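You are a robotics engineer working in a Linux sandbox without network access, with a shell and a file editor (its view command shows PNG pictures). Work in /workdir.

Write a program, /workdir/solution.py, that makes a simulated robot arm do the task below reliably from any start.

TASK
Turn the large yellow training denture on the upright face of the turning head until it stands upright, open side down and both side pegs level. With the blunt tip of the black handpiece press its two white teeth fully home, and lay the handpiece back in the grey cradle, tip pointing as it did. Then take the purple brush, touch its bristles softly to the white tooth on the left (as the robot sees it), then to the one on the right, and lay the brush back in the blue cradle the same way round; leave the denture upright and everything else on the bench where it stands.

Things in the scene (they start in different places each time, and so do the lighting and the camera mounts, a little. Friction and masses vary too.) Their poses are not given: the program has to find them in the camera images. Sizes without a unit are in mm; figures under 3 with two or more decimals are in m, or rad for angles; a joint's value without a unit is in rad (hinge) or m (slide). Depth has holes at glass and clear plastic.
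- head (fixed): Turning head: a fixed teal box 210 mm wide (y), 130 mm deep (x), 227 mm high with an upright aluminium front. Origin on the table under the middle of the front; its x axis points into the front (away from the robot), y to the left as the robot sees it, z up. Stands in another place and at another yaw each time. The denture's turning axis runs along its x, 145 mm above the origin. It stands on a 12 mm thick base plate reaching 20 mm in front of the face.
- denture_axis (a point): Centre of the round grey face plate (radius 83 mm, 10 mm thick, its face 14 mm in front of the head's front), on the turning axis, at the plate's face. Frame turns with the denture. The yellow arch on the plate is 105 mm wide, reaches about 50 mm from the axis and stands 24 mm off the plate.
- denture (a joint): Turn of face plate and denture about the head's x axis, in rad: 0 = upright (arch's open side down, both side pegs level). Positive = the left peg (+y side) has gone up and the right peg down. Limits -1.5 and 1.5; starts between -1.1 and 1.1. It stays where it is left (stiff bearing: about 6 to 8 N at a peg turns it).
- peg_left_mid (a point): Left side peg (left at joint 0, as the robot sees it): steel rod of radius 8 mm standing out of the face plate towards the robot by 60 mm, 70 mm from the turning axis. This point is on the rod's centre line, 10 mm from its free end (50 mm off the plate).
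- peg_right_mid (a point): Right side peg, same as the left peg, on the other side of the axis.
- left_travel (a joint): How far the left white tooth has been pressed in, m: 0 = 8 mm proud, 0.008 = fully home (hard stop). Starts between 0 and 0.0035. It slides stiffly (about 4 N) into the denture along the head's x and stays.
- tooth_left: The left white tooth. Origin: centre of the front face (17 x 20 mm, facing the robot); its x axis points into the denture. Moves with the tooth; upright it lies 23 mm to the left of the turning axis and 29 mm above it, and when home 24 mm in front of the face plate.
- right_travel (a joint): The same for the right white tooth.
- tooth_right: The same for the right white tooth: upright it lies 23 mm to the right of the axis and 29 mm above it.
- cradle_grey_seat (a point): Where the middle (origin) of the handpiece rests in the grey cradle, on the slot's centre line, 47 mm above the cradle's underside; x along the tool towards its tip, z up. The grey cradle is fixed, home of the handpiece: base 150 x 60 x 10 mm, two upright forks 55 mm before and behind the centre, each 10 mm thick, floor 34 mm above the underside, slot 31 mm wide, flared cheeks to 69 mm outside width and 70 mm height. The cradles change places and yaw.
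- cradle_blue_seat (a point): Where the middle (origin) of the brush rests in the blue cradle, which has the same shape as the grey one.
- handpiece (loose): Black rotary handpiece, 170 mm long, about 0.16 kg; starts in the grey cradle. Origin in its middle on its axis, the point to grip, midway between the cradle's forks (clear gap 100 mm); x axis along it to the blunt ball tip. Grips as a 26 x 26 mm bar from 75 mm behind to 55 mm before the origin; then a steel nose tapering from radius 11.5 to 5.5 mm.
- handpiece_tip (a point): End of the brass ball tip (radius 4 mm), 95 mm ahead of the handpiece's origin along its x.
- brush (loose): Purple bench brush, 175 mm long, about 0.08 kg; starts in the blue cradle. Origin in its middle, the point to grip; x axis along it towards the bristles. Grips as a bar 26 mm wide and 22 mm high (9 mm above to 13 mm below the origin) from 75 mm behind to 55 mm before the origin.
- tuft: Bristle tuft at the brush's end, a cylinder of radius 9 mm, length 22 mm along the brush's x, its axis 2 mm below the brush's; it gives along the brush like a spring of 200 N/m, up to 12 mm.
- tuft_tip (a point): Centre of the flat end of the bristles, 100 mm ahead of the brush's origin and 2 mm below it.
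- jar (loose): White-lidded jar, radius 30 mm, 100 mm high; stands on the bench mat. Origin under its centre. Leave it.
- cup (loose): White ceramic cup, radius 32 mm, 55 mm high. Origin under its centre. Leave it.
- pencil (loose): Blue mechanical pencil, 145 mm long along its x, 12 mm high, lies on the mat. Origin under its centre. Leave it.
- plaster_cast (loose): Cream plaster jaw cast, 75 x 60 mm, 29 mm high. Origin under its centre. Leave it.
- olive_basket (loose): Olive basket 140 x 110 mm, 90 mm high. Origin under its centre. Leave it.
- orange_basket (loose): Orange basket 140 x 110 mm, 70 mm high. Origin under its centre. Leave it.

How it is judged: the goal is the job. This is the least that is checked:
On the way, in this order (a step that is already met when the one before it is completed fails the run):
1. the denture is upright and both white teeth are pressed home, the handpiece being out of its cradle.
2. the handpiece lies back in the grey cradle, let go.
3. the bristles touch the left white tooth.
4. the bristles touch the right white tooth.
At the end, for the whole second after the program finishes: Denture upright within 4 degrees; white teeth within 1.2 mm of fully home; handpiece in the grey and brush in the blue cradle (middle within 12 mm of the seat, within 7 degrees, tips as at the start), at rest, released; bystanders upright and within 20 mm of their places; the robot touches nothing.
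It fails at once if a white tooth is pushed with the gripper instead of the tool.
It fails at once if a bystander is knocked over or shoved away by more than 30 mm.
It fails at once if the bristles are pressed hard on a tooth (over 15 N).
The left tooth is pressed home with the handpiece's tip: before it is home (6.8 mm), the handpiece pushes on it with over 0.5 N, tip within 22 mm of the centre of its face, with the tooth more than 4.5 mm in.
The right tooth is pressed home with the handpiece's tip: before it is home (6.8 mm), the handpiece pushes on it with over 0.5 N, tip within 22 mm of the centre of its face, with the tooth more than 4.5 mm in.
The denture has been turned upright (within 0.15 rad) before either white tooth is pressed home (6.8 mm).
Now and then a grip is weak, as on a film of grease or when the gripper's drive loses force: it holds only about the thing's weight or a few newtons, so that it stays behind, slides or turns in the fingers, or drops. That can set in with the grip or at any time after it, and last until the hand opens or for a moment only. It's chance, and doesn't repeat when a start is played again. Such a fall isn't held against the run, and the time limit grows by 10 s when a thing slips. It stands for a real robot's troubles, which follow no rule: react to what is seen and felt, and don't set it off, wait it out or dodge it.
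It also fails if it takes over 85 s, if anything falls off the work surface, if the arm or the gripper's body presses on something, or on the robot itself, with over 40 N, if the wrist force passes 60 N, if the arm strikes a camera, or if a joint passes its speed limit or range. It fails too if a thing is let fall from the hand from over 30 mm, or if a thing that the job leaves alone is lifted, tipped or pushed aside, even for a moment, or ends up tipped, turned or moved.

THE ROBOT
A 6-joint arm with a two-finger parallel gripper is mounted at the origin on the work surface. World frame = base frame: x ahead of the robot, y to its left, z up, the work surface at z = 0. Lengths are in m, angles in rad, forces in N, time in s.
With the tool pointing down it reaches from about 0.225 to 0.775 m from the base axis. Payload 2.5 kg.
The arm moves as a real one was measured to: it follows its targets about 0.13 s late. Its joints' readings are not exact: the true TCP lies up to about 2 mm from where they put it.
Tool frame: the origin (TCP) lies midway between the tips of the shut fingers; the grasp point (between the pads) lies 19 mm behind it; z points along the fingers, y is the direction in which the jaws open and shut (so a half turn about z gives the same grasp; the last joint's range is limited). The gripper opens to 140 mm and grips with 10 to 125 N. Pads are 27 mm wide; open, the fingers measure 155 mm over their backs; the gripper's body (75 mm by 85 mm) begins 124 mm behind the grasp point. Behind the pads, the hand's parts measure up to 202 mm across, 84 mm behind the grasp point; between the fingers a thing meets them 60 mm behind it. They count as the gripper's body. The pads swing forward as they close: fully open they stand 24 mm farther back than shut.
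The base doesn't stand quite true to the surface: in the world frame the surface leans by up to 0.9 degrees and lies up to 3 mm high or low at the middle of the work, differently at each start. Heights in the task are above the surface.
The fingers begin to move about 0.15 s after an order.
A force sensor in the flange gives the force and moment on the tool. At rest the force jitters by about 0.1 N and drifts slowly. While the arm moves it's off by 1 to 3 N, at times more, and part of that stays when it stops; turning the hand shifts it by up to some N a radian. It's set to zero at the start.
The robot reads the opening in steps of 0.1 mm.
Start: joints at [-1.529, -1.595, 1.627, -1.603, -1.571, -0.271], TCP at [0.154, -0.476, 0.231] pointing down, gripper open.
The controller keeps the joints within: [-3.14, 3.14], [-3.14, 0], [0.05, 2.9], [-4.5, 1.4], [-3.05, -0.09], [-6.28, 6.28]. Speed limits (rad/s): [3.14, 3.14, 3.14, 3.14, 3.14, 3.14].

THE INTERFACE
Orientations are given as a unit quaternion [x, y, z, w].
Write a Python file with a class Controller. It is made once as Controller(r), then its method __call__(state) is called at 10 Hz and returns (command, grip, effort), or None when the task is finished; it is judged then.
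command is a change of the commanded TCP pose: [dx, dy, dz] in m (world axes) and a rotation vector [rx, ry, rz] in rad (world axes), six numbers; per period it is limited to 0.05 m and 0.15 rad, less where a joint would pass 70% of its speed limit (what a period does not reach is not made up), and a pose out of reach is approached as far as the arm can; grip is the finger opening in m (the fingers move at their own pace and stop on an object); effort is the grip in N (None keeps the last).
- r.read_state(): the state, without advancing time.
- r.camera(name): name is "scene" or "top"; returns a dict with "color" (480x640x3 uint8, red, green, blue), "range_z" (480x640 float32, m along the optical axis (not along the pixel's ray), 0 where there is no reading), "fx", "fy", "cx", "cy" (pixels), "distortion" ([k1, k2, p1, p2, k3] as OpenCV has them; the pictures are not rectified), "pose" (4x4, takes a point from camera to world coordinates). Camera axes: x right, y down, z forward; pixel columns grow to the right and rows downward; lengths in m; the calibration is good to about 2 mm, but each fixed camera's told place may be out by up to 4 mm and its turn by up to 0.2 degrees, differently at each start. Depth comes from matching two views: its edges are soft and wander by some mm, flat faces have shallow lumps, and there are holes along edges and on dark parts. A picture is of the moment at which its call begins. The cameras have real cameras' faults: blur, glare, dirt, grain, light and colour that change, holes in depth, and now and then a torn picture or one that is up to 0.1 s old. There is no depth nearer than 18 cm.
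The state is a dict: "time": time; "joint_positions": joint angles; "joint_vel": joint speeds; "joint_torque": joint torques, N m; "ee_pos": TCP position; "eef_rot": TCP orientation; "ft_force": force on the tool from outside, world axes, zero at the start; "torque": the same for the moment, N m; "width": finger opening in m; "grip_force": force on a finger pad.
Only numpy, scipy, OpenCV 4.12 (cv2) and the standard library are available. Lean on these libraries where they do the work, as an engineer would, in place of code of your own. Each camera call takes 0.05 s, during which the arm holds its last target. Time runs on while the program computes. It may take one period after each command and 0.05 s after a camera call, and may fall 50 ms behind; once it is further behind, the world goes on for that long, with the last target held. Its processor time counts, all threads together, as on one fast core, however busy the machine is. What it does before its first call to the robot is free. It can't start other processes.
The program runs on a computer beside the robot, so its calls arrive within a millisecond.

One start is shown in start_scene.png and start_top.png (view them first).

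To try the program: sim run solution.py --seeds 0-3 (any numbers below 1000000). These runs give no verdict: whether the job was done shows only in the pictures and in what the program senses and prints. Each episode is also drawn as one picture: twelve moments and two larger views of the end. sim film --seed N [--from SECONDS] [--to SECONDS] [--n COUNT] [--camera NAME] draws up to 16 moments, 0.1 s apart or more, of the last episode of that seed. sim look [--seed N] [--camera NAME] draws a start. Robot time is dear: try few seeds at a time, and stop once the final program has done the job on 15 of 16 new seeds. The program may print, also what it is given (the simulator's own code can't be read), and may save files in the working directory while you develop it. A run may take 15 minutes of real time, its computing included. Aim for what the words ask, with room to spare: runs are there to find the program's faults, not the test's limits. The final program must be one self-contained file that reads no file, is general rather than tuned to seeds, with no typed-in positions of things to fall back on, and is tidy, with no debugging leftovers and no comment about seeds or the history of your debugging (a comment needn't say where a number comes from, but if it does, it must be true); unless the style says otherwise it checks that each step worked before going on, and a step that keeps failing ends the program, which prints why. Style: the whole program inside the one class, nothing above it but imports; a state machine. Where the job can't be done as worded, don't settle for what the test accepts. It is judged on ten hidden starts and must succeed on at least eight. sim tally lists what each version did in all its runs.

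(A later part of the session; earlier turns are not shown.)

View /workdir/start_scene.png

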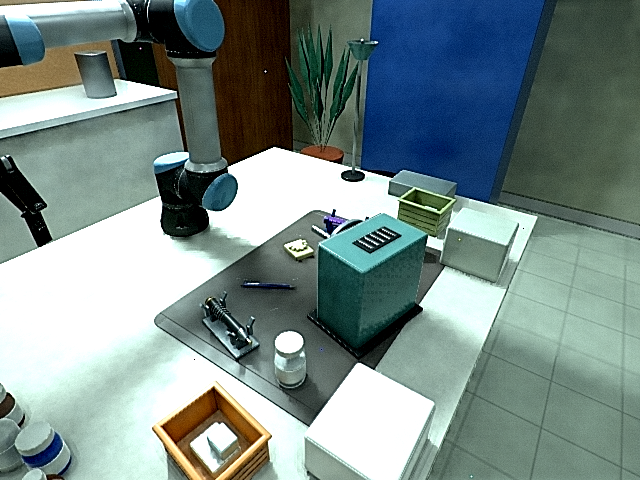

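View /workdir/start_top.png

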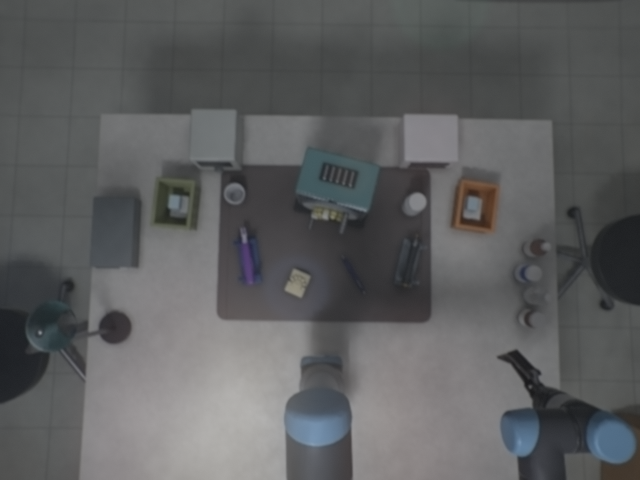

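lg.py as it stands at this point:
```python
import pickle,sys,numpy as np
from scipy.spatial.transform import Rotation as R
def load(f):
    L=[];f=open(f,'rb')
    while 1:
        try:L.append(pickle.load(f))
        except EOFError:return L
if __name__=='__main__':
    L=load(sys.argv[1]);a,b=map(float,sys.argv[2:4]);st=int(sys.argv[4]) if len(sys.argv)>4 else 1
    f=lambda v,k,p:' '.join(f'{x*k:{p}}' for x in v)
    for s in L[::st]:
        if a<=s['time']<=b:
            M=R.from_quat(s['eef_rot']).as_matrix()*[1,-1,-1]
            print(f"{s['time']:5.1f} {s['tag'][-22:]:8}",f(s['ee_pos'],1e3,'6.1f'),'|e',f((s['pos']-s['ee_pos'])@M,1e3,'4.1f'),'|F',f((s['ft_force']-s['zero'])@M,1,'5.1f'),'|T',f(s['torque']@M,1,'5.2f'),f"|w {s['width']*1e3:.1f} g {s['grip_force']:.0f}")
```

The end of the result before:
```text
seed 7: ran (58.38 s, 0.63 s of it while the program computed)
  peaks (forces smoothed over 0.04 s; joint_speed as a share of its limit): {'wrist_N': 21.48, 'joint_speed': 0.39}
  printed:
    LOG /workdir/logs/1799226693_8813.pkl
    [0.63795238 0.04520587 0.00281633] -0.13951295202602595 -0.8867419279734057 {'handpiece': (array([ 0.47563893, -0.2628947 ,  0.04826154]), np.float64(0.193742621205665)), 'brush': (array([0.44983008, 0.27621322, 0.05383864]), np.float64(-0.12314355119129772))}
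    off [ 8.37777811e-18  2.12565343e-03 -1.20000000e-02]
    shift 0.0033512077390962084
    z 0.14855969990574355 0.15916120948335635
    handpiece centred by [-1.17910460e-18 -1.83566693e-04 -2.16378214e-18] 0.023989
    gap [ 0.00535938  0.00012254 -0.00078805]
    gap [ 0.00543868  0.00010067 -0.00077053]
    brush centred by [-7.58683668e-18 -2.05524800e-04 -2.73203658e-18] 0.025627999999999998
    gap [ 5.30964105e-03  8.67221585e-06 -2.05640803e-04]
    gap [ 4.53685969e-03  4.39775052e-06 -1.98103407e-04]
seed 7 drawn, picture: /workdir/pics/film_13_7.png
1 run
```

View /workdir/pics/film_13_7.png

```bash
cd /workdir; python3 lg.py logs/*8813.pkl 0 23
```

```bash
cd /workdir; python3 lg.py logs/*8813.pkl 23 51
```

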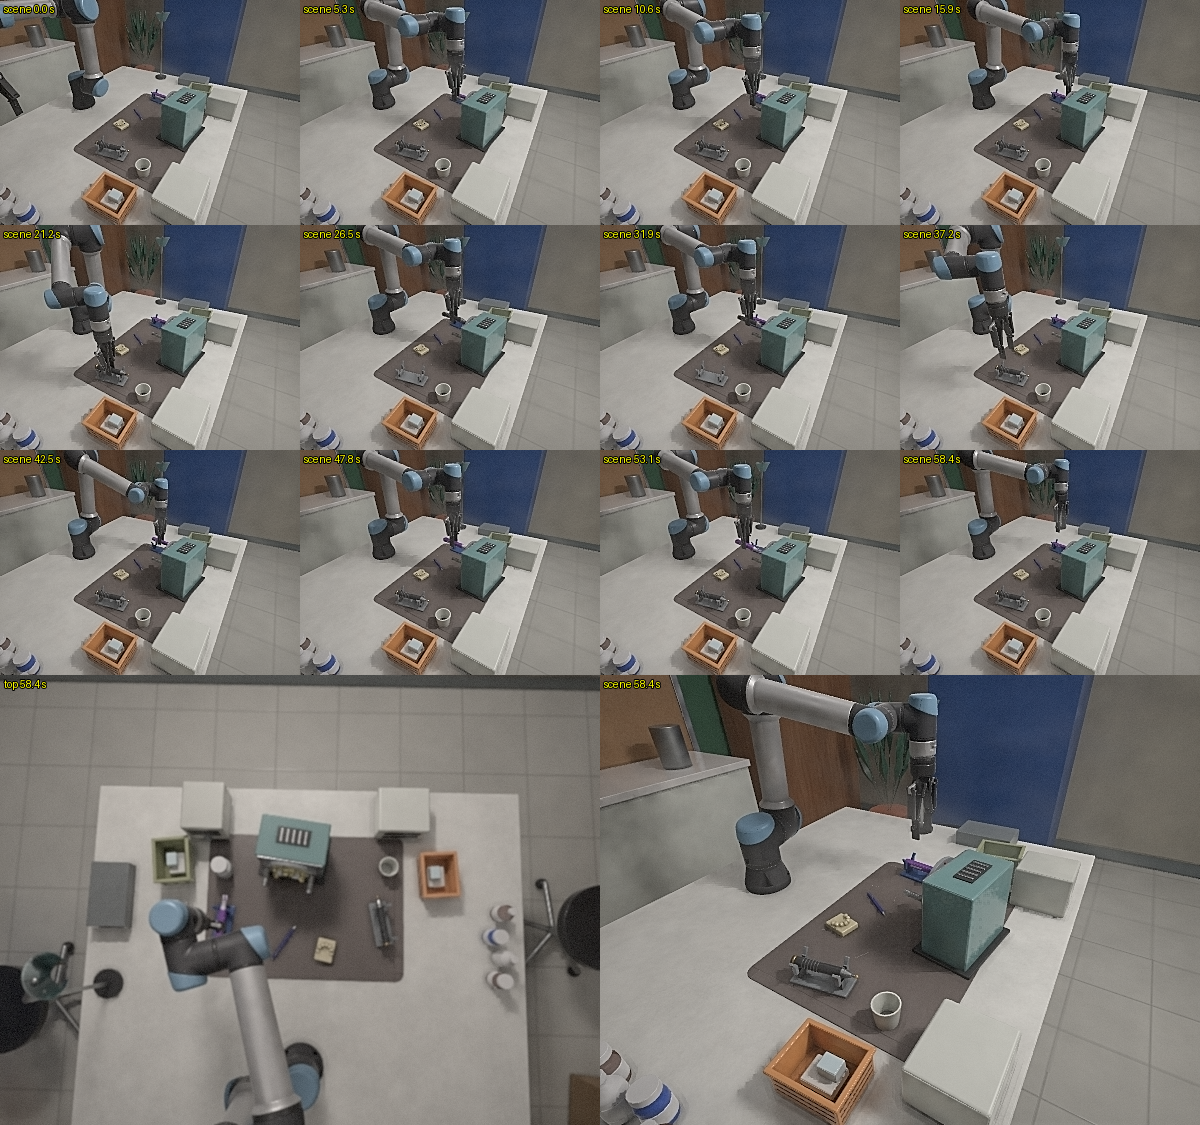

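```text
  0.0 topeg     153.9 -475.7  231.2 |e -3.7  4.6  0.3 |F   0.0   0.0   0.0 |T  0.00  0.00 -0.01 |w 140.1 g 0
  1.0 topeg     154.4 -474.9  231.2 |e -16.3 20.5  1.3 |F   0.6  -0.4   0.0 |T -0.06 -0.05 -0.00 |w 140.1 g 0
  1.1 topeg     158.2 -469.2  231.4 |e -34.2 44.3  2.8 |F   0.7  -1.3  -1.2 |T -0.20 -0.16 -0.01 |w 130.1 g 0
  1.2 topeg     169.2 -453.0  232.4 |e -46.5 63.9  3.9 |F   2.0  -1.9  -0.6 |T -0.23 -0.18 -0.00 |w 105.2 g 0
  1.3 topeg     187.9 -425.9  234.1 |e -48.6 74.2  4.1 |F   0.9  -0.3   0.5 |T -0.13 -0.10 -0.00 |w 80.2 g 0
  1.4 topeg     210.4 -392.6  236.2 |e -45.2 79.1  4.0 |F   0.8  -1.9  -2.0 |T -0.03 -0.03 -0.01 |w 55.1 g 0
  1.5 topeg     234.0 -357.6  238.3 |e -40.0 82.4  3.9 |F  -0.9   0.6   0.6 |T -0.01  0.00 -0.00 |w 40.1 g 0
  1.6 topeg     257.6 -322.3  240.3 |e -34.3 85.0  3.8 |F   1.6  -1.5   1.4 |T -0.01 -0.01 -0.01 |w 39.9 g 0
  1.7 topeg     281.2 -287.0  242.3 |e -28.3 87.3  3.8 |F   0.3  -1.2   0.1 |T -0.02  0.00  0.00 |w 39.9 g 0
  1.8 topeg     304.7 -251.6  244.3 |e -22.3 89.1  3.7 |F   1.7  -2.3   0.7 |T -0.01  0.02  0.01 |w 39.9 g 0
  1.9 topeg     328.3 -216.3  246.3 |e -16.0 90.6  3.7 |F  -0.9   0.1  -1.5 |T  0.00  0.01  0.01 |w 39.9 g 0
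  2.0 topeg     351.8 -180.9  248.3 |e -9.6 91.6  3.6 |F   1.1   1.3  -1.5 |T -0.02  0.03  0.00 |w 39.9 g 0
  2.1 topeg     375.2 -145.6  250.4 |e -3.2 92.2  3.4 |F  -0.4  -0.5   0.1 |T -0.02  0.04  0.00 |w 39.9 g 0
  2.2 topeg     398.7 -110.2  252.5 |e  3.3 92.4  3.3 |F  -1.0  -1.4  -1.9 |T -0.02  0.03  0.01 |w 39.9 g 0
  2.3 topeg     422.2  -74.9  254.7 |e  9.8 92.1  3.1 |F  -2.8  -0.1   0.3 |T -0.02  0.03  0.01 |w 39.9 g 0
  2.4 topeg     445.7  -39.5  256.8 |e 32.4 73.9 -7.2 |F  -0.7   1.3  -0.8 |T -0.02  0.05  0.02 |w 39.9 g 0
  2.5 topeg     470.6   -7.6  257.6 |e 57.2 39.4 -22.3 |F  -1.6   3.5   1.8 |T  0.25  0.25  0.02 |w 39.9 g 0
  2.6 topeg     500.2    9.0  251.5 |e 54.7 14.1 -24.3 |F  -3.2   2.1   2.5 |T  0.29  0.20  0.02 |w 39.9 g 0
  2.7 topeg     530.2   11.1  239.8 |e 32.0  3.4 -14.5 |F  -0.1   1.4   0.3 |T  0.09 -0.11  0.03 |w 39.9 g 0
  2.8 topeg     550.5    9.5  230.5 |e 11.9  0.6 -4.9 |F  -0.2   1.4  -0.5 |T  0.03 -0.18  0.04 |w 39.9 g 0
  2.9 topeg     559.4    8.6  226.5 |e  3.0  0.1 -0.8 |F  -1.2   0.6  -0.5 |T -0.01 -0.07  0.03 |w 39.9 g 0
  3.0 down      561.8    8.3  225.7 |e  0.7  0.0 -1.3 |F  -2.1   0.6   0.2 |T  0.00  0.03  0.03 |w 39.9 g 0
  3.1 down      562.3    8.3  225.4 |e  0.1 -0.0 -5.7 |F  -2.1   0.5  -0.2 |T  0.00  0.05  0.02 |w 39.9 g 0
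  3.2 down      562.5    8.3  224.0 |e -0.1 -0.0 -12.2 |F  -1.2   0.4   0.2 |T -0.00  0.06  0.02 |w 39.9 g 0
  3.3 down      562.6    8.3  219.8 |e -0.1  0.0 -17.3 |F  -1.2   0.6   0.9 |T  0.01  0.04  0.03 |w 39.9 g 0
  3.4 down      562.7    8.4  212.7 |e -0.1  0.0 -18.1 |F  -2.6   0.0   1.3 |T -0.01  0.05  0.02 |w 39.9 g 0
  3.5 down      562.8    8.5  204.1 |e -0.1 -0.0 -14.2 |F  -2.1   0.4  -0.3 |T -0.01  0.05  0.02 |w 39.9 g 0
  3.6 down      562.8    8.6  196.4 |e  0.0 -0.0 -7.7 |F  -2.3   1.6  -0.5 |T  0.01  0.06  0.03 |w 39.9 g 0
  3.7 down      562.8    8.7  191.4 |e  0.1 -0.0 -2.7 |F  -2.2   0.7  -0.2 |T  0.00  0.08  0.03 |w 39.9 g 0
  3.8 down      562.9    8.7  189.3 |e  0.1 -0.0 -0.6 |F  -2.3   0.3  -0.5 |T -0.02  0.06  0.02 |w 39.9 g 0
  3.9 down      562.9    8.7  188.8 |e  0.0 -0.0 -0.1 |F  -2.0   0.4  -0.1 |T -0.01  0.06  0.02 |w 39.9 g 0
  4.0 clasp     562.9    8.7  188.7 |e  0.0 -0.0 -0.0 |F   0.0   0.0   0.0 |T  0.00  0.06  0.02 |w 39.9 g 0
  4.1 clasp     562.9    8.7  188.7 |e  0.0 -0.0  0.0 |F   0.0   0.2  -0.1 |T -0.00  0.07  0.02 |w 39.9 g 0
  4.2 clasp     562.9    8.7  188.7 |e  0.0 -0.0  0.0 |F  -0.0  -0.1   0.2 |T -0.01  0.06  0.02 |w 30.1 g 0
  4.3 clasp     563.1   10.2  188.2 |e  0.1 -0.9  0.5 |F   3.4  11.1  -5.5 |T  3.52 -0.94  0.02 |w 14.9 g 15
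  4.4 clasp     563.1   10.2  188.3 |e  0.1 -0.5  0.4 |F   3.1   9.9  -5.6 |T  3.13 -0.96  0.01 |w 14.9 g 15
  4.5 clasp     563.1   10.4  188.3 |e  0.1 -0.2  0.4 |F   3.1   7.6  -5.7 |T  2.32 -0.89  0.01 |w 14.9 g 15
  4.6 clasp     563.1   10.5  188.3 |e  0.1 -0.1  0.4 |F   2.6   5.3  -5.7 |T  1.53 -0.81  0.00 |w 14.9 g 15
  4.7 clasp     563.1   10.6  188.3 |e  0.1 -0.0  0.4 |F   3.0   3.7  -5.5 |T  0.91 -0.76 -0.00 |w 14.9 g 15
  4.8 clasp     563.1   10.6  188.3 |e  0.1  0.0  0.4 |F   2.5   1.8  -5.4 |T  0.45 -0.71 -0.01 |w 14.9 g 15
  4.9 clasp     563.1   10.7  188.3 |e  0.1  0.1  0.4 |F   2.4   1.4  -4.8 |T  0.17 -0.68 -0.00 |w 14.9 g 15
  5.0 clasp     563.1   10.7  188.3 |e  0.1  0.1  0.4 |F   2.2   0.7  -4.8 |T  0.01 -0.66 -0.01 |w 14.9 g 15
  5.1 clasp     563.1   10.7  188.3 |e  0.1  0.1  0.4 |F   2.3   0.4  -5.1 |T -0.11 -0.65 -0.01 |w 14.9 g 15
  5.2 clasp     563.1   10.7  188.3 |e  0.1  0.1  0.4 |F   2.4   0.2  -5.5 |T -0.16 -0.64 -0.01 |w 14.9 g 15
  5.3 clasp     563.1   10.7  188.3 |e  0.1  0.1  0.4 |F   2.1   0.2  -4.9 |T -0.20 -0.64 -0.00 |w 14.9 g 15
  5.4 arc       563.1   10.7  188.3 |e  0.1 -1.8 -1.4 |F   2.1   0.0  -5.1 |T -0.23 -0.63 -0.01 |w 14.9 g 15
  5.5 arc       563.2   10.5  188.1 |e  0.0 -3.6 -3.1 |F  -0.6   2.7   2.0 |T  0.64  0.29  0.01 |w 14.9 g 16
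  5.6 arc       563.1    9.6  187.2 |e -0.0 -4.6 -4.1 |F  -3.0   4.8   6.1 |T  1.38  0.94  0.01 |w 14.9 g 16
  5.7 arc       562.9    8.0  185.7 |e -0.0 -5.0 -4.5 |F  -3.7   5.6  10.1 |T  2.13  1.42  0.01 |w 14.9 g 16
  5.8 arc       562.7    6.3  183.9 |e -0.0 -5.0 -4.7 |F  -3.9   7.3   9.1 |T  2.53  1.23  0.03 |w 14.9 g 16
  5.9 arc       562.4    4.7  182.0 |e  0.0 -4.9 -4.9 |F  -3.0   8.7   8.0 |T  2.90  1.13  0.03 |w 14.9 g 16
  6.0 arc       562.2    2.8  180.0 |e -0.0 -4.6 -5.2 |F  -3.8   6.4   8.5 |T  2.46  1.24  0.08 |w 14.9 g 16
  6.1 arc       562.0    1.3  177.8 |e -0.0 -4.5 -5.3 |F  -3.2   7.6   7.9 |T  2.75  1.11  0.06 |w 14.9 g 17
  6.2 arc       561.8   -0.2  175.6 |e -0.0 -4.2 -5.5 |F  -3.4   8.9   7.5 |T  2.86  1.11  0.06 |w 14.9 g 17
  6.3 arc       561.7   -1.6  173.3 |e -0.0 -4.0 -5.6 |F  -3.9   7.8   8.6 |T  2.79  1.16  0.05 |w 14.9 g 17
  6.4 arc       561.5   -3.0  170.9 |e  0.0 -3.7 -5.7 |F  -3.9   7.7   8.6 |T  2.63  1.23  0.05 |w 14.9 g 17
  6.5 arc       561.3   -4.2  168.5 |e  0.0 -3.5 -5.8 |F  -4.2   7.3   9.6 |T  2.48  1.32  0.05 |w 14.9 g 17
  6.6 arc       561.2   -5.4  166.1 |e  0.0 -3.2 -5.9 |F  -4.1   6.7   9.4 |T  2.29  1.40  0.03 |w 14.9 g 17
  6.7 arc       561.1   -6.5  163.6 |e  0.0 -2.9 -6.0 |F  -4.0   6.4   9.6 |T  2.09  1.48  0.03 |w 14.9 g 17
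  6.8 arc       560.9   -7.5  161.1 |e  0.0 -2.6 -6.1 |F  -4.6   5.0   9.6 |T  1.84  1.58  0.02 |w 14.9 g 17
  6.9 arc       560.8   -8.5  158.6 |e  0.0 -2.3 -6.1 |F  -4.6   4.2   9.8 |T  1.59  1.66  0.02 |w 14.9 g 17
  7.0 arc       560.7   -9.3  156.0 |e  0.0 -2.1 -6.2 |F  -5.3   3.5  10.8 |T  1.35  1.75  0.00 |w 14.9 g 17
  7.1 arc       560.6  -10.1  153.4 |e  0.1 -1.8 -6.2 |F  -5.6   2.9  10.4 |T  1.14  1.81  0.01 |w 14.9 g 18
  7.2 arc       560.6  -10.8  150.8 |e  0.1 -1.5 -6.3 |F  -5.4   2.3  10.6 |T  0.94  1.89  0.02 |w 14.9 g 18
  7.3 arc       560.5  -11.4  148.1 |e  0.1 -1.2 -6.3 |F  -5.6   1.9  10.7 |T  0.70  1.95  0.00 |w 14.9 g 18
  7.4 arc       560.4  -11.9  145.5 |e  0.1 -0.8 -6.3 |F  -6.1   1.7  10.6 |T  0.45  2.02  0.01 |w 14.9 g 18
  7.5 arcend    560.4  -12.4  142.8 |e  0.1 -0.3 -3.7 |F  -6.2   0.3  10.2 |T  0.15  2.09  0.01 |w 14.9 g 18
  7.6 arcend    560.3  -12.7  140.5 |e  0.2 -0.0 -1.4 |F  -6.0  -0.6  10.3 |T -0.08  1.95 -0.01 |w 14.9 g 18
  7.7 arcend    560.3  -12.7  139.8 |e  0.2  0.0 -0.7 |F  -6.0  -0.5  10.5 |T -0.09  2.05 -0.01 |w 14.9 g 18
  7.8 arcend    560.4  -12.8  139.7 |e  0.1  0.0 -0.6 |F  -5.9  -0.3  10.3 |T -0.06  2.09 -0.01 |w 14.9 g 18
  7.9 arcend    560.4  -12.8  139.7 |e  0.1  0.0 -0.5 |F  -6.5  -0.1  10.8 |T -0.02  2.11 -0.01 |w 14.9 g 18
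  8.0 arcend    560.4  -12.8  139.7 |e  0.1  0.0 -0.6 |F  -6.1  -0.3  10.4 |T  0.01  2.11 -0.01 |w 14.9 g 18
  8.1 open      560.4  -12.8  139.7 |e  0.1  0.0 -0.5 |F  -6.1  -0.3  11.0 |T  0.02  2.10 -0.00 |w 14.9 g 18
  8.2 open      560.4  -12.8  139.7 |e  0.1  0.0 -0.6 |F  -6.1  -0.2  10.4 |T  0.04  2.10 -0.01 |w 14.9 g 18
  8.3 open      560.5  -12.8  139.4 |e  0.0  0.0 -0.3 |F   0.5   0.4   0.8 |T  0.01  0.02  0.03 |w 24.7 g 0
  8.4 open      560.5  -12.8  139.2 |e  0.0 -0.0 -0.0 |F   0.5   0.4   1.0 |T  0.00  0.04  0.02 |w 29.9 g 0
  8.5 open      560.5  -12.8  139.1 |e  0.0 -0.0  5.1 |F   0.4   0.2   0.7 |T  0.01  0.04  0.02 |w 29.9 g 0
  8.6 open      560.4  -12.7  139.9 |e  0.1 -0.1 17.7 |F   0.4   0.6   0.8 |T -0.00  0.05  0.02 |w 29.9 g 0
  8.7 open      560.2  -12.8  144.9 |e  0.2 -0.2 26.1 |F  -0.1   0.5  -1.7 |T -0.01  0.07  0.03 |w 29.9 g 0
  8.8 open      560.2  -13.0  156.0 |e  0.0 -0.1 20.2 |F  -0.2  -0.6   0.1 |T -0.00  0.06  0.03 |w 29.9 g 0
  8.9 open      560.3  -13.3  167.7 |e -0.2 -0.0  8.4 |F   0.9  -0.2   1.0 |T -0.01  0.06  0.02 |w 29.9 g 0
  9.0 open      560.2  -13.4  174.1 |e -0.3  0.0  2.0 |F   0.5   1.2   0.8 |T  0.01  0.07  0.03 |w 29.9 g 0
  9.1 open      560.1  -13.4  175.8 |e -0.1  0.0  0.4 |F  -0.1   1.2   0.1 |T  0.01  0.07  0.02 |w 20.1 g 0
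  9.2 open      560.0  -13.4  176.1 |e -0.0 -0.0  0.1 |F   0.2   0.9  -0.3 |T  0.02  0.07  0.03 |w 0.3 g 0
  9.3 open      560.0  -13.4  176.1 |e -0.0 -0.0  0.0 |F   0.2   0.9  -0.2 |T  0.01  0.06  0.02 |w 0.0 g 0
  9.4 push1     560.0  -13.4  176.1 |e -0.0 -0.0  0.0 |F  -0.2   0.8  -0.1 |T  0.01  0.07  0.03 |w 0.0 g 0
  9.5 push1     560.0  -13.4  176.1 |e -0.0  0.0 -0.0 |F  -0.1   0.8   0.1 |T  0.00  0.07  0.03 |w 0.0 g 0
  9.6 push1     560.0  -13.4  176.1 |e -0.0 -0.0  0.0 |F   0.1   0.6  -0.2 |T  0.00  0.07  0.03 |w 0.0 g 0
  9.7 push1     560.0  -13.4  176.1 |e -0.0 -0.0 -1.2 |F   0.0   0.0   0.0 |T  0.01  0.07  0.03 |w 0.0 g 0
  9.8 push1     560.0  -13.4  175.9 |e -0.0 -0.0 -2.2 |F  -0.4   0.5  -0.4 |T  0.00  0.07  0.03 |w 0.0 g 0
  9.9 push1     560.0  -13.4  175.1 |e -0.0 -0.0 -2.5 |F   0.2  -0.1   0.1 |T -0.00  0.07  0.02 |w 0.0 g 0
 10.0 push1     560.0  -13.4  174.0 |e -0.0 -0.0 -2.5 |F   0.3   0.0   0.0 |T  0.01  0.06  0.03 |w 0.0 g 0
 10.1 push1     560.0  -13.3  172.8 |e  0.0 -0.0 -2.5 |F   0.3   0.2   0.1 |T  0.01  0.06  0.03 |w 0.0 g 0
 10.2 push1     560.0  -13.3  171.6 |e  0.0 -0.0 -2.5 |F  -0.6  -0.1  -0.1 |T -0.00  0.07  0.02 |w 0.0 g 0
 10.3 push1     560.1  -13.3  170.5 |e -0.0 -0.0 -2.5 |F  -0.1   0.2   0.1 |T  0.00  0.06  0.03 |w 0.0 g 0
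 10.4 push1     560.1  -13.3  169.3 |e -0.0 -0.0 -2.5 |F  -0.4  -0.5   0.3 |T  0.00  0.07  0.03 |w 0.0 g 0
 10.5 push1     560.1  -13.3  168.1 |e -0.0  0.0 -2.5 |F  -0.3   0.0   0.4 |T  0.01  0.06  0.03 |w 0.0 g 0
 10.6 push1     560.1  -13.3  166.9 |e  0.0 -0.0 -2.5 |F  -0.4   0.2   0.4 |T  0.01  0.06  0.02 |w 0.0 g 0
 10.7 push1     560.1  -13.3  165.8 |e -0.0 -0.0 -2.5 |F  -0.6  -0.0   0.7 |T  0.00  0.04  0.02 |w 0.0 g 0
 10.8 push1     560.2  -13.3  164.9 |e -0.1  0.0 -2.8 |F  -3.5  -0.8   7.3 |T -0.10  1.07  0.02 |w 0.0 g 3
 10.9 push1     560.2  -13.4  163.9 |e -0.1  0.2 -3.0 |F  -3.7  -1.8   7.7 |T -0.56  1.15  0.02 |w 0.0 g 4
 11.0 push1     560.1  -13.6  162.7 |e -0.0  0.4 -3.0 |F  -3.3  -2.5   7.7 |T -1.00  1.23  0.02 |w 0.0 g 4
 11.1 push1     560.1  -13.8  161.6 |e -0.0  0.6 -3.1 |F  -3.7  -3.9   7.4 |T -1.41  1.31  0.02 |w 0.0 g 4
 11.2 push1     560.1  -14.0  160.4 |e -0.0  0.7 -3.1 |F  -4.3  -5.6   8.1 |T -1.76  1.34 -0.00 |w 0.0 g 4
 11.3 push1     560.1  -14.1  159.2 |e -0.0  0.9 -3.1 |F  -3.8  -6.3   7.8 |T -2.08  1.38  0.01 |w -0.0 g 4
 11.4 push1     560.1  -14.2  158.1 |e -0.0  1.0 -3.1 |F  -3.7  -7.7   7.7 |T -2.36  1.40 -0.00 |w -0.0 g 4
 11.5 push1     560.1  -14.3  156.9 |e -0.0  1.1 -3.1 |F  -3.6  -8.3   8.1 |T -2.63  1.43 -0.01 |w -0.0 g 4
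 11.6 push1     560.2  -14.3  155.7 |e -0.1  1.2 -3.1 |F  -3.2  -8.7   7.7 |T -2.68  1.31  0.00 |w -0.0 g 4
 11.7 push1     560.2  -14.3  154.6 |e -0.1  1.1 -3.1 |F  -3.0  -8.3   8.0 |T -2.61  1.16 -0.01 |w -0.0 g 4
 11.8 push1     560.3  -14.3  153.4 |e -0.2  1.2 -3.1 |F  -2.4  -7.4   7.3 |T -2.40  0.94 -0.01 |w -0.0 g 4
 11.9 push1     560.3  -14.3  152.2 |e -0.2  1.2 -3.1 |F  -3.5  -7.6   7.3 |T -2.68  1.03  0.01 |w -0.0 g 4
 12.0 push1     560.4  -14.3  151.1 |e -0.2  1.1 -1.9 |F  -2.3  -7.7   7.1 |T -2.58  0.92  0.00 |w -0.0 g 4
 12.1 push1     560.4  -14.2  150.1 |e -0.2  1.1 -0.9 |F  -1.9  -7.7   6.8 |T -2.50  0.75 -0.00 |w -0.0 g 3
 12.2 push1     560.4  -14.2  149.8 |e -0.2  1.1 -0.6 |F  -1.7  -7.8   6.8 |T -2.49  0.79 -0.00 |w -0.0 g 3
 12.3 push1     560.4  -14.2  149.7 |e -0.2  1.1 -0.6 |F  -1.7  -7.7   6.7 |T -2.50  0.81 -0.01 |w -0.0 g 3
 12.4 over      560.4  -14.2  149.7 |e -0.2  1.1  5.2 |F  -2.0  -7.5   7.1 |T -2.49  0.81  0.00 |w -0.0 g 3
 12.5 over      560.3  -13.4  150.3 |e -0.0  0.3 25.3 |F  -0.4  -0.2  -0.7 |T  0.03  0.06  0.02 |w -0.0 g 0
 12.6 over      559.9  -13.2  156.5 |e -19.7 15.1 19.6 |F  -0.3  -0.9  -3.0 |T  0.00  0.07  0.03 |w -0.0 g 0
 12.7 over      557.5  -10.5  170.0 |e -17.1 54.1  6.2 |F   2.4  -0.7   1.6 |T -0.22 -0.24  0.03 |w 0.0 g 0
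 12.8 over      548.5    6.4  175.1 |e -6.0 79.9  1.2 |F  -1.9  -2.8   1.3 |T -0.41  0.23  0.02 |w 0.0 g 0
 12.9 over      549.3   40.2  176.5 |e -2.1 82.0  0.1 |F  -2.7  -0.7   1.5 |T -0.10  0.11  0.02 |w 0.0 g 0
 13.0 over      553.9   78.8  177.2 |e 13.1 49.6 -0.2 |F  -0.4   0.8   1.1 |T  0.05  0.07  0.02 |w -0.0 g 0
 13.1 over      560.1  110.5  177.8 |e 17.1 17.3 -0.3 |F  -1.7   2.1   1.0 |T  0.43  0.28  0.02 |w -0.0 g 0
 13.2 over      570.6  122.5  178.0 |e  8.4  3.9 -0.2 |F  -0.1   1.3   0.1 |T  0.20 -0.01  0.02 |w -0.0 g 0
 13.3 over      577.1  124.8  177.8 |e  2.3  0.7  0.1 |F   0.9  -0.1   0.3 |T  0.04 -0.05  0.02 |w -0.0 g 0
 13.4 over      578.9  125.2  177.8 |e  0.5  0.1  0.1 |F  -0.3  -0.6  -0.1 |T  0.01  0.03  0.03 |w -0.0 g 0
 13.5 push2     579.3  125.2  177.9 |e  0.1  0.0 -0.9 |F   0.0   0.0   0.0 |T  0.00  0.06  0.03 |w -0.0 g 0
 13.6 push2     579.4  125.2  177.8 |e  0.0 -0.0 -1.8 |F   0.5   0.1   0.1 |T  0.00  0.06  0.02 |w -0.0 g 0
 13.7 push2     579.5  125.3  177.0 |e -0.0 -0.0 -2.1 |F   0.2   0.1  -0.1 |T -0.00  0.06  0.02 |w -0.0 g 0
 13.8 push2     579.5  125.3  176.1 |e -0.0 -0.0 -2.1 |F   0.2   0.1  -0.1 |T -0.00  0.06  0.03 |w -0.0 g 0
 13.9 push2     579.5  125.3  175.1 |e -0.0 -0.0 -2.2 |F   0.3   0.3   0.1 |T  0.00  0.05  0.03 |w -0.0 g 0
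 14.0 push2     579.5  125.3  174.1 |e -0.0 -0.0 -2.2 |F   0.5   0.5  -0.2 |T  0.00  0.06  0.02 |w -0.0 g 0
 14.1 push2     579.5  125.3  173.1 |e -0.0 -0.0 -2.2 |F   0.5   0.5  -0.3 |T  0.00  0.05  0.02 |w -0.0 g 0
 14.2 push2     579.5  125.3  172.1 |e -0.0 -0.0 -2.2 |F   0.2  -0.2   0.4 |T -0.00  0.06  0.03 |w -0.0 g 0
 14.3 push2     579.5  125.3  171.1 |e  0.0 -0.0 -2.2 |F  -0.1   0.4   0.2 |T -0.01  0.06  0.03 |w -0.0 g 0
 14.4 push2     579.5  125.3  170.1 |e -0.0  0.0 -2.2 |F   0.3   0.1  -0.1 |T -0.01  0.06  0.02 |w -0.0 g 0
 14.5 push2     579.6  125.3  169.1 |e -0.0 -0.0 -2.2 |F   0.0   0.1  -0.2 |T  0.00  0.06  0.02 |w 0.0 g 0
 14.6 push2     579.6  125.4  168.1 |e -0.0 -0.0 -2.2 |F   0.4  -0.0   0.0 |T -0.00  0.05  0.03 |w -0.0 g 0
 14.7 push2     579.6  125.4  167.1 |e  0.0 -0.0 -2.2 |F   0.1   0.1  -0.4 |T -0.01  0.07  0.02 |w -0.0 g 0
 14.8 push2     579.6  125.4  166.1 |e -0.0 -0.0 -2.2 |F   0.2  -0.1  -0.0 |T -0.01  0.06  0.02 |w -0.0 g 0
 14.9 push2     579.6  125.4  165.1 |e  0.0 -0.0 -2.2 |F   0.6  -0.2   0.3 |T -0.01  0.06  0.01 |w 0.0 g 0
 15.0 push2     579.6  125.4  164.1 |e -0.0  0.0 -2.2 |F   0.7  -0.4   0.0 |T -0.01  0.06  0.02 |w -0.0 g 0
 15.1 push2     579.6  125.4  163.1 |e -0.0 -0.0 -2.2 |F   0.7   0.1   0.6 |T -0.01  0.04  0.02 |w -0.0 g 0
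 15.2 push2     579.6  125.4  162.1 |e -0.0  0.0 -2.2 |F   0.5   0.2  -0.0 |T -0.01  0.06  0.02 |w 0.0 g 0
 15.3 push2     579.7  125.4  161.1 |e -0.0 -0.0 -2.2 |F  -1.5  -0.4   6.5 |T -0.08  0.75  0.02 |w 0.0 g 3
 15.4 push2     579.7  125.5  160.5 |e -0.0 -0.1 -2.7 |F  -2.4   0.2   7.2 |T  0.03  1.02  0.01 |w 0.0 g 3
 15.5 push2     579.7  125.6  159.6 |e -0.0 -0.2 -2.8 |F  -2.4   1.1   6.9 |T  0.30  1.02  0.02 |w 0.0 g 3
 15.6 push2     579.8  125.8  158.5 |e -0.0 -0.3 -1.7 |F  -3.0   1.9   6.7 |T  0.55  1.02  0.03 |w -0.0 g 3
 15.7 push2     579.8  125.9  157.7 |e -0.0 -0.4 -0.9 |F  -2.4   2.3   6.9 |T  0.72  0.95  0.02 |w -0.0 g 3
 15.8 push2     579.8  125.9  157.4 |e -0.0 -0.4 -0.6 |F  -2.4   2.3   6.9 |T  0.73  0.98  0.03 |w -0.0 g 3
 15.9 push2     579.8  125.9  157.3 |e -0.0 -0.4 -0.5 |F  -2.7   2.3   7.0 |T  0.74  1.01  0.03 |w -0.0 g 3
 16.0 push2     579.8  125.9  157.3 |e -0.0 -0.4  5.1 |F  -2.7   2.1   7.1 |T  0.74  1.00  0.03 |w -0.0 g 3
 16.1 push2     579.6  125.6  157.9 |e -4.1 -0.2 20.9 |F  -0.1  -0.4  -0.1 |T -0.03  0.06  0.02 |w -0.0 g 0
 16.2 push2     578.7  125.5  163.4 |e -32.9  0.0 15.4 |F   1.0   0.6  -1.5 |T  0.00  0.01  0.03 |w -0.0 g 0
 16.3 push2     571.8  126.3  174.1 |e -46.6  0.1  4.6 |F   3.3   0.6   0.3 |T -0.02 -0.33  0.03 |w -0.0 g 0
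 16.4 push2     550.6  129.3  177.7 |e -30.9 -0.0  0.7 |F   0.6   0.7   0.1 |T  0.01  0.09  0.03 |w -0.0 g 0
 16.5 tohandpiece  531.6  132.1  178.4 |e -11.6 -6.0 -0.5 |F  -0.3   0.1   1.2 |T  0.02  0.29  0.02 |w -0.0 g 0
 16.6 tohandpiece  522.8  132.3  178.3 |e -2.2 -26.1 -1.9 |F  -1.1   0.9   0.4 |T  0.10  0.21  0.02 |w -0.0 g 0
 16.7 tohandpiece  519.8  125.8  177.7 |e  0.5 -55.8 -3.7 |F   1.1   3.1   0.2 |T  0.24  0.09  0.02 |w 9.8 g 0
 16.8 tohandpiece  517.4  106.5  176.1 |e  0.1 -78.7 -5.0 |F   0.9   2.5  -0.6 |T  0.28  0.06  0.02 |w 34.9 g 0
 16.9 tohandpiece  514.1   74.0  173.6 |e -2.2 -88.3 -5.6 |F   1.8   0.7  -0.2 |T  0.15  0.04  0.02 |w 58.7 g 0
 17.0 tohandpiece  510.0   34.4  170.6 |e -5.1 -90.6 -5.8 |F   0.3   0.8  -0.9 |T  0.04  0.05  0.03 |w 60.0 g 0
 17.1 tohandpiece  505.4   -7.2  167.4 |e -7.9 -90.9 -5.8 |F   1.3   1.6  -0.8 |T  0.02  0.05  0.03 |w 60.0 g 0
 17.2 tohandpiece  500.8  -49.1  164.3 |e -10.7 -90.8 -5.8 |F   1.4   0.4   2.3 |T  0.03  0.06  0.03 |w 60.0 g 0
 17.3 tohandpiece  496.1  -91.0  161.0 |e -13.4 -90.5 -5.8 |F   1.4  -1.3   0.2 |T  0.01  0.07  0.03 |w 60.0 g 0
 17.4 tohandpiece  491.4 -133.0  157.9 |e -16.2 -90.2 -5.9 |F  -0.3  -0.4   0.9 |T  0.00  0.06  0.03 |w 60.0 g 0
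 17.5 tohandpiece  486.7 -175.0  154.7 |e -17.8 -83.6 -11.8 |F  -0.7  -0.8  -1.8 |T  0.02  0.05  0.02 |w 60.0 g 0
 17.6 tohandpiece  482.2 -216.1  150.7 |e -11.6 -43.0 -44.9 |F  -0.2  -0.5   0.4 |T -0.07  0.08  0.03 |w 60.0 g 0
 17.7 tohandpiece  478.7 -248.3  138.7 |e -5.0 -11.2 -54.6 |F  -0.4  -3.9   2.9 |T -0.51  0.18  0.03 |w 60.0 g 0
 17.8 tohandpiece  476.8 -257.8  111.6 |e -1.5 -2.0 -33.4 |F   0.7   0.5  -1.9 |T -0.10  0.13  0.03 |w 60.0 g 0
 17.9 tohandpiece  476.0 -259.1   90.1 |e -0.1 -0.6 -13.1 |F  -0.3   0.2  -2.1 |T  0.00  0.09  0.03 |w 60.0 g 0
 18.0 tohandpiece  475.9 -259.3   80.7 |e  0.1 -0.4 -7.9 |F   0.0  -0.5  -0.0 |T  0.01  0.07  0.03 |w 60.0 g 0
 18.1 tohandpiece  476.1 -259.6   77.2 |e -0.2 -0.1 -11.5 |F  -0.2   0.2   0.2 |T  0.00  0.06  0.03 |w 60.0 g 0
 18.2 tohandpiece  476.2 -259.6   72.9 |e -0.3 -0.1 -15.6 |F  -0.0  -0.1   0.4 |T  0.01  0.07  0.02 |w 60.0 g 0
 18.3 tohandpiece  476.2 -259.7   66.5 |e -0.3 -0.0 -17.5 |F  -0.1   0.1   0.3 |T  0.02  0.06  0.03 |w 60.0 g 0
 18.4 tohandpiece  476.2 -259.6   58.5 |e -0.3 -0.1 -17.9 |F   0.0   0.6   0.3 |T  0.01  0.07  0.02 |w 60.0 g 0
 18.5 tohandpiece  476.1 -259.6   50.3 |e -0.3 -0.1 -16.8 |F  -0.4   0.6   0.5 |T  0.03  0.08  0.04 |w 60.0 g 0
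 18.6 tohandpiece  476.1 -259.6   42.2 |e -0.2 -0.1 -12.8 |F  -0.6   0.0   0.3 |T  0.00  0.08  0.03 |w 60.0 g 0
 18.7 tohandpiece  476.1 -259.5   35.2 |e -0.1 -0.1 -7.0 |F  -0.3   0.6  -0.4 |T  0.02  0.08  0.03 |w 60.0 g 0
 18.8 tohandpiece  476.1 -259.5   30.7 |e  0.0 -0.1 -2.5 |F  -0.1   0.3  -0.4 |T  0.01  0.07  0.03 |w 60.0 g 0
 18.9 tohandpiece  476.0 -259.5   28.7 |e  0.1 -0.1 -0.5 |F   0.2   0.5   0.3 |T  0.02  0.06  0.03 |w 60.0 g 0
 19.0 tohandpiece  476.1 -259.5   28.3 |e  0.0 -0.0 -0.1 |F   0.0  -0.2  -0.0 |T -0.00  0.08  0.03 |w 60.0 g 0
 19.1 clasp     476.1 -259.6   28.2 |e  0.0 -0.0 -0.0 |F   0.0   0.0   0.0 |T  0.01  0.08  0.03 |w 60.0 g 0
 19.2 clasp     476.1 -259.6   28.2 |e  0.0 -0.0  0.0 |F   0.1   0.1   0.2 |T  0.00  0.07  0.03 |w 60.0 g 0
 19.3 clasp     476.1 -259.6   28.2 |e -0.0  0.0  0.0 |F   0.0   0.4   0.0 |T  0.00  0.07  0.03 |w 50.1 g 0
 19.4 clasp     476.2 -259.8   28.3 |e -0.0 -0.1 -0.1 |F  -3.2  -6.9   6.8 |T -2.44  0.71  0.06 |w 25.6 g 12
 19.5 clasp     476.2 -259.9   28.3 |e -0.0 -0.0 -0.2 |F  -0.6  -1.2   0.9 |T -0.49  0.11  0.05 |w 25.6 g 13
 19.6 clasp     476.2 -260.0   28.3 |e -0.0  0.0 -0.2 |F  -0.8   0.2   2.5 |T  0.07  0.28  0.04 |w 25.6 g 13
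 19.7 clasp     476.2 -260.0   28.3 |e -0.0  0.1 -0.2 |F  -0.9   1.1   2.7 |T  0.25  0.32  0.04 |w 25.6 g 13
 19.8 clasp     476.2 -260.0   28.3 |e -0.0  0.2 -0.2 |F  -1.1   1.0   2.4 |T  0.21  0.32  0.03 |w 25.6 g 13
 19.9 clasp     476.2 -260.0   28.3 |e -0.1  0.2 -0.2 |F  -0.9   1.2   2.3 |T  0.11  0.27  0.03 |w 25.6 g 13
 20.0 clasp     476.2 -259.9   28.3 |e -0.1  0.2 -0.2 |F  -0.9   0.4   2.1 |T  0.01  0.19  0.03 |w 25.6 g 13
 20.1 clasp     476.3 -259.9   28.3 |e -0.1  0.2 -0.2 |F  -0.4   0.3   1.8 |T -0.06  0.11  0.03 |w 25.6 g 13
 20.2 clasp     476.3 -259.9   28.3 |e -0.1  0.2 -0.2 |F  -0.1   0.1   1.4 |T -0.12  0.09  0.03 |w 25.6 g 13
 20.3 clasp     476.3 -259.9   28.3 |e -0.1  0.2 -0.2 |F   0.1  -0.2   1.5 |T -0.16  0.08  0.04 |w 25.6 g 13
 20.4 clasp     476.2 -259.9   28.3 |e -0.1  0.2 -0.2 |F  -0.2  -0.2   1.6 |T -0.16  0.07  0.04 |w 25.6 g 13
 20.5 firm      476.2 -259.9   28.3 |e -0.1  0.2 -0.2 |F  -0.6   0.2   1.7 |T -0.14  0.08  0.03 |w 25.6 g 13
 20.6 firm      476.4 -260.0   28.5 |e -0.2  0.3 -0.4 |F  -0.1   0.2   4.2 |T -0.06  0.07  0.03 |w 24.0 g 59
 20.7 firm      476.4 -260.0   28.5 |e -0.2  0.3 -0.4 |F  -0.2   0.2   4.8 |T -0.07  0.08  0.03 |w 24.0 g 59
 20.8 firm      476.4 -260.0   28.5 |e -0.2  0.3 -0.4 |F  -0.2   0.0   4.4 |T -0.07  0.08  0.02 |w 24.0 g 59
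 20.9 lift      476.4 -260.0   28.5 |e -0.2  0.3  1.0 |F  -0.2   0.1   4.5 |T -0.06  0.08  0.03 |w 24.0 g 59
 21.0 lift      476.3 -259.9   28.6 |e  0.0  0.2  5.9 |F   0.2   0.1  -0.8 |T -0.15 -0.00  0.05 |w 24.0 g 59
 21.1 lift      476.0 -259.9   29.9 |e  0.4  0.2 13.3 |F  -0.1  -2.1  -3.1 |T -0.84  0.07  0.08 |w 24.0 g 59
 21.2 lift      476.0 -259.9   34.4 |e  0.5  0.3 18.7 |F   0.4  -2.3  -2.9 |T -0.96  0.06  0.08 |w 24.0 g 59
 21.3 lift      476.0 -260.0   42.1 |e  0.5  0.4 21.0 |F   0.4  -2.5  -3.4 |T -0.97  0.06  0.09 |w 24.0 g 59
 21.4 lift      476.1 -260.1   51.6 |e  0.4  0.5 21.6 |F   0.3  -1.2  -2.1 |T -0.63  0.07  0.06 |w 24.0 g 59
 21.5 lift      476.1 -259.7   61.4 |e  0.4  0.1 20.4 |F  -0.8   1.3  -1.8 |T  0.02  0.07  0.03 |w 24.0 g 59
 21.6 lift      476.1 -259.7   71.2 |e  0.3  0.1 15.6 |F   0.2   0.6  -2.9 |T -0.00  0.06  0.03 |w 24.0 g 59
 21.7 lift      476.2 -259.8   79.6 |e  0.1  0.1  8.6 |F   0.3   0.3  -0.7 |T  0.01  0.06  0.03 |w 24.0 g 59
 21.8 lift      476.2 -259.8   85.1 |e  0.0  0.0  3.1 |F   0.3  -0.1  -1.9 |T  0.01  0.07  0.03 |w 24.0 g 59
 21.9 lift      476.1 -259.7   87.3 |e  0.0 -0.0  0.8 |F   0.6   0.4  -1.8 |T  0.01  0.06  0.03 |w 24.0 g 59
 22.0 lift      476.1 -259.7   87.9 |e  0.1 -0.1  0.3 |F   0.7   0.4  -2.4 |T  0.01  0.05  0.03 |w 24.0 g 59
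 22.1 lift      476.0 -259.7   88.0 |e  0.1 -0.1  0.2 |F   0.4   0.3  -1.9 |T  0.00  0.06  0.03 |w 24.0 g 59
 22.2 carry     476.0 -259.6   88.0 |e  0.2 -0.1  6.0 |F   0.3   0.5  -2.3 |T  0.00  0.07  0.03 |w 24.0 g 59
 22.3 carry     475.9 -259.6   88.8 |e  0.6 -0.0 26.0 |F   0.2  -0.4  -2.8 |T  0.01  0.06  0.03 |w 24.0 g 59
 22.4 carry     475.7 -259.4   95.3 |e  1.3  2.7 52.9 |F  -0.6   0.4  -4.1 |T  0.02  0.08  0.03 |w 24.0 g 59
 22.5 carry     475.9 -259.1  113.9 |e  4.8 43.9 35.1 |F  -0.1  -1.4  -3.6 |T -0.04  0.08  0.03 |w 24.0 g 59
 22.6 carry     476.1 -251.7  138.6 |e  4.8 77.9 11.4 |F   0.2  -4.8   2.2 |T -0.79  0.08  0.04 |w 24.0 g 59
 22.7 carry     473.9 -219.8  147.5 |e  2.4 87.8  3.6 |F   0.7  -2.2  -1.5 |T -0.17  0.06  0.03 |w 24.0 g 59
 22.8 carry     470.9 -179.8  150.2 |e -0.6 89.4  2.1 |F   1.8   1.5  -2.5 |T -0.02  0.06  0.03 |w 24.0 g 59
 22.9 carry     467.7 -138.5  151.7 |e -3.6 89.6  1.8 |F  -0.8   2.2  -1.3 |T  0.00  0.06  0.03 |w 24.0 g 59
 23.0 carry     464.6  -97.0  153.0 |e -6.7 89.5  1.7 |F  -0.5  -0.9  -2.4 |T -0.00  0.05  0.03 |w 24.0 g 59
```

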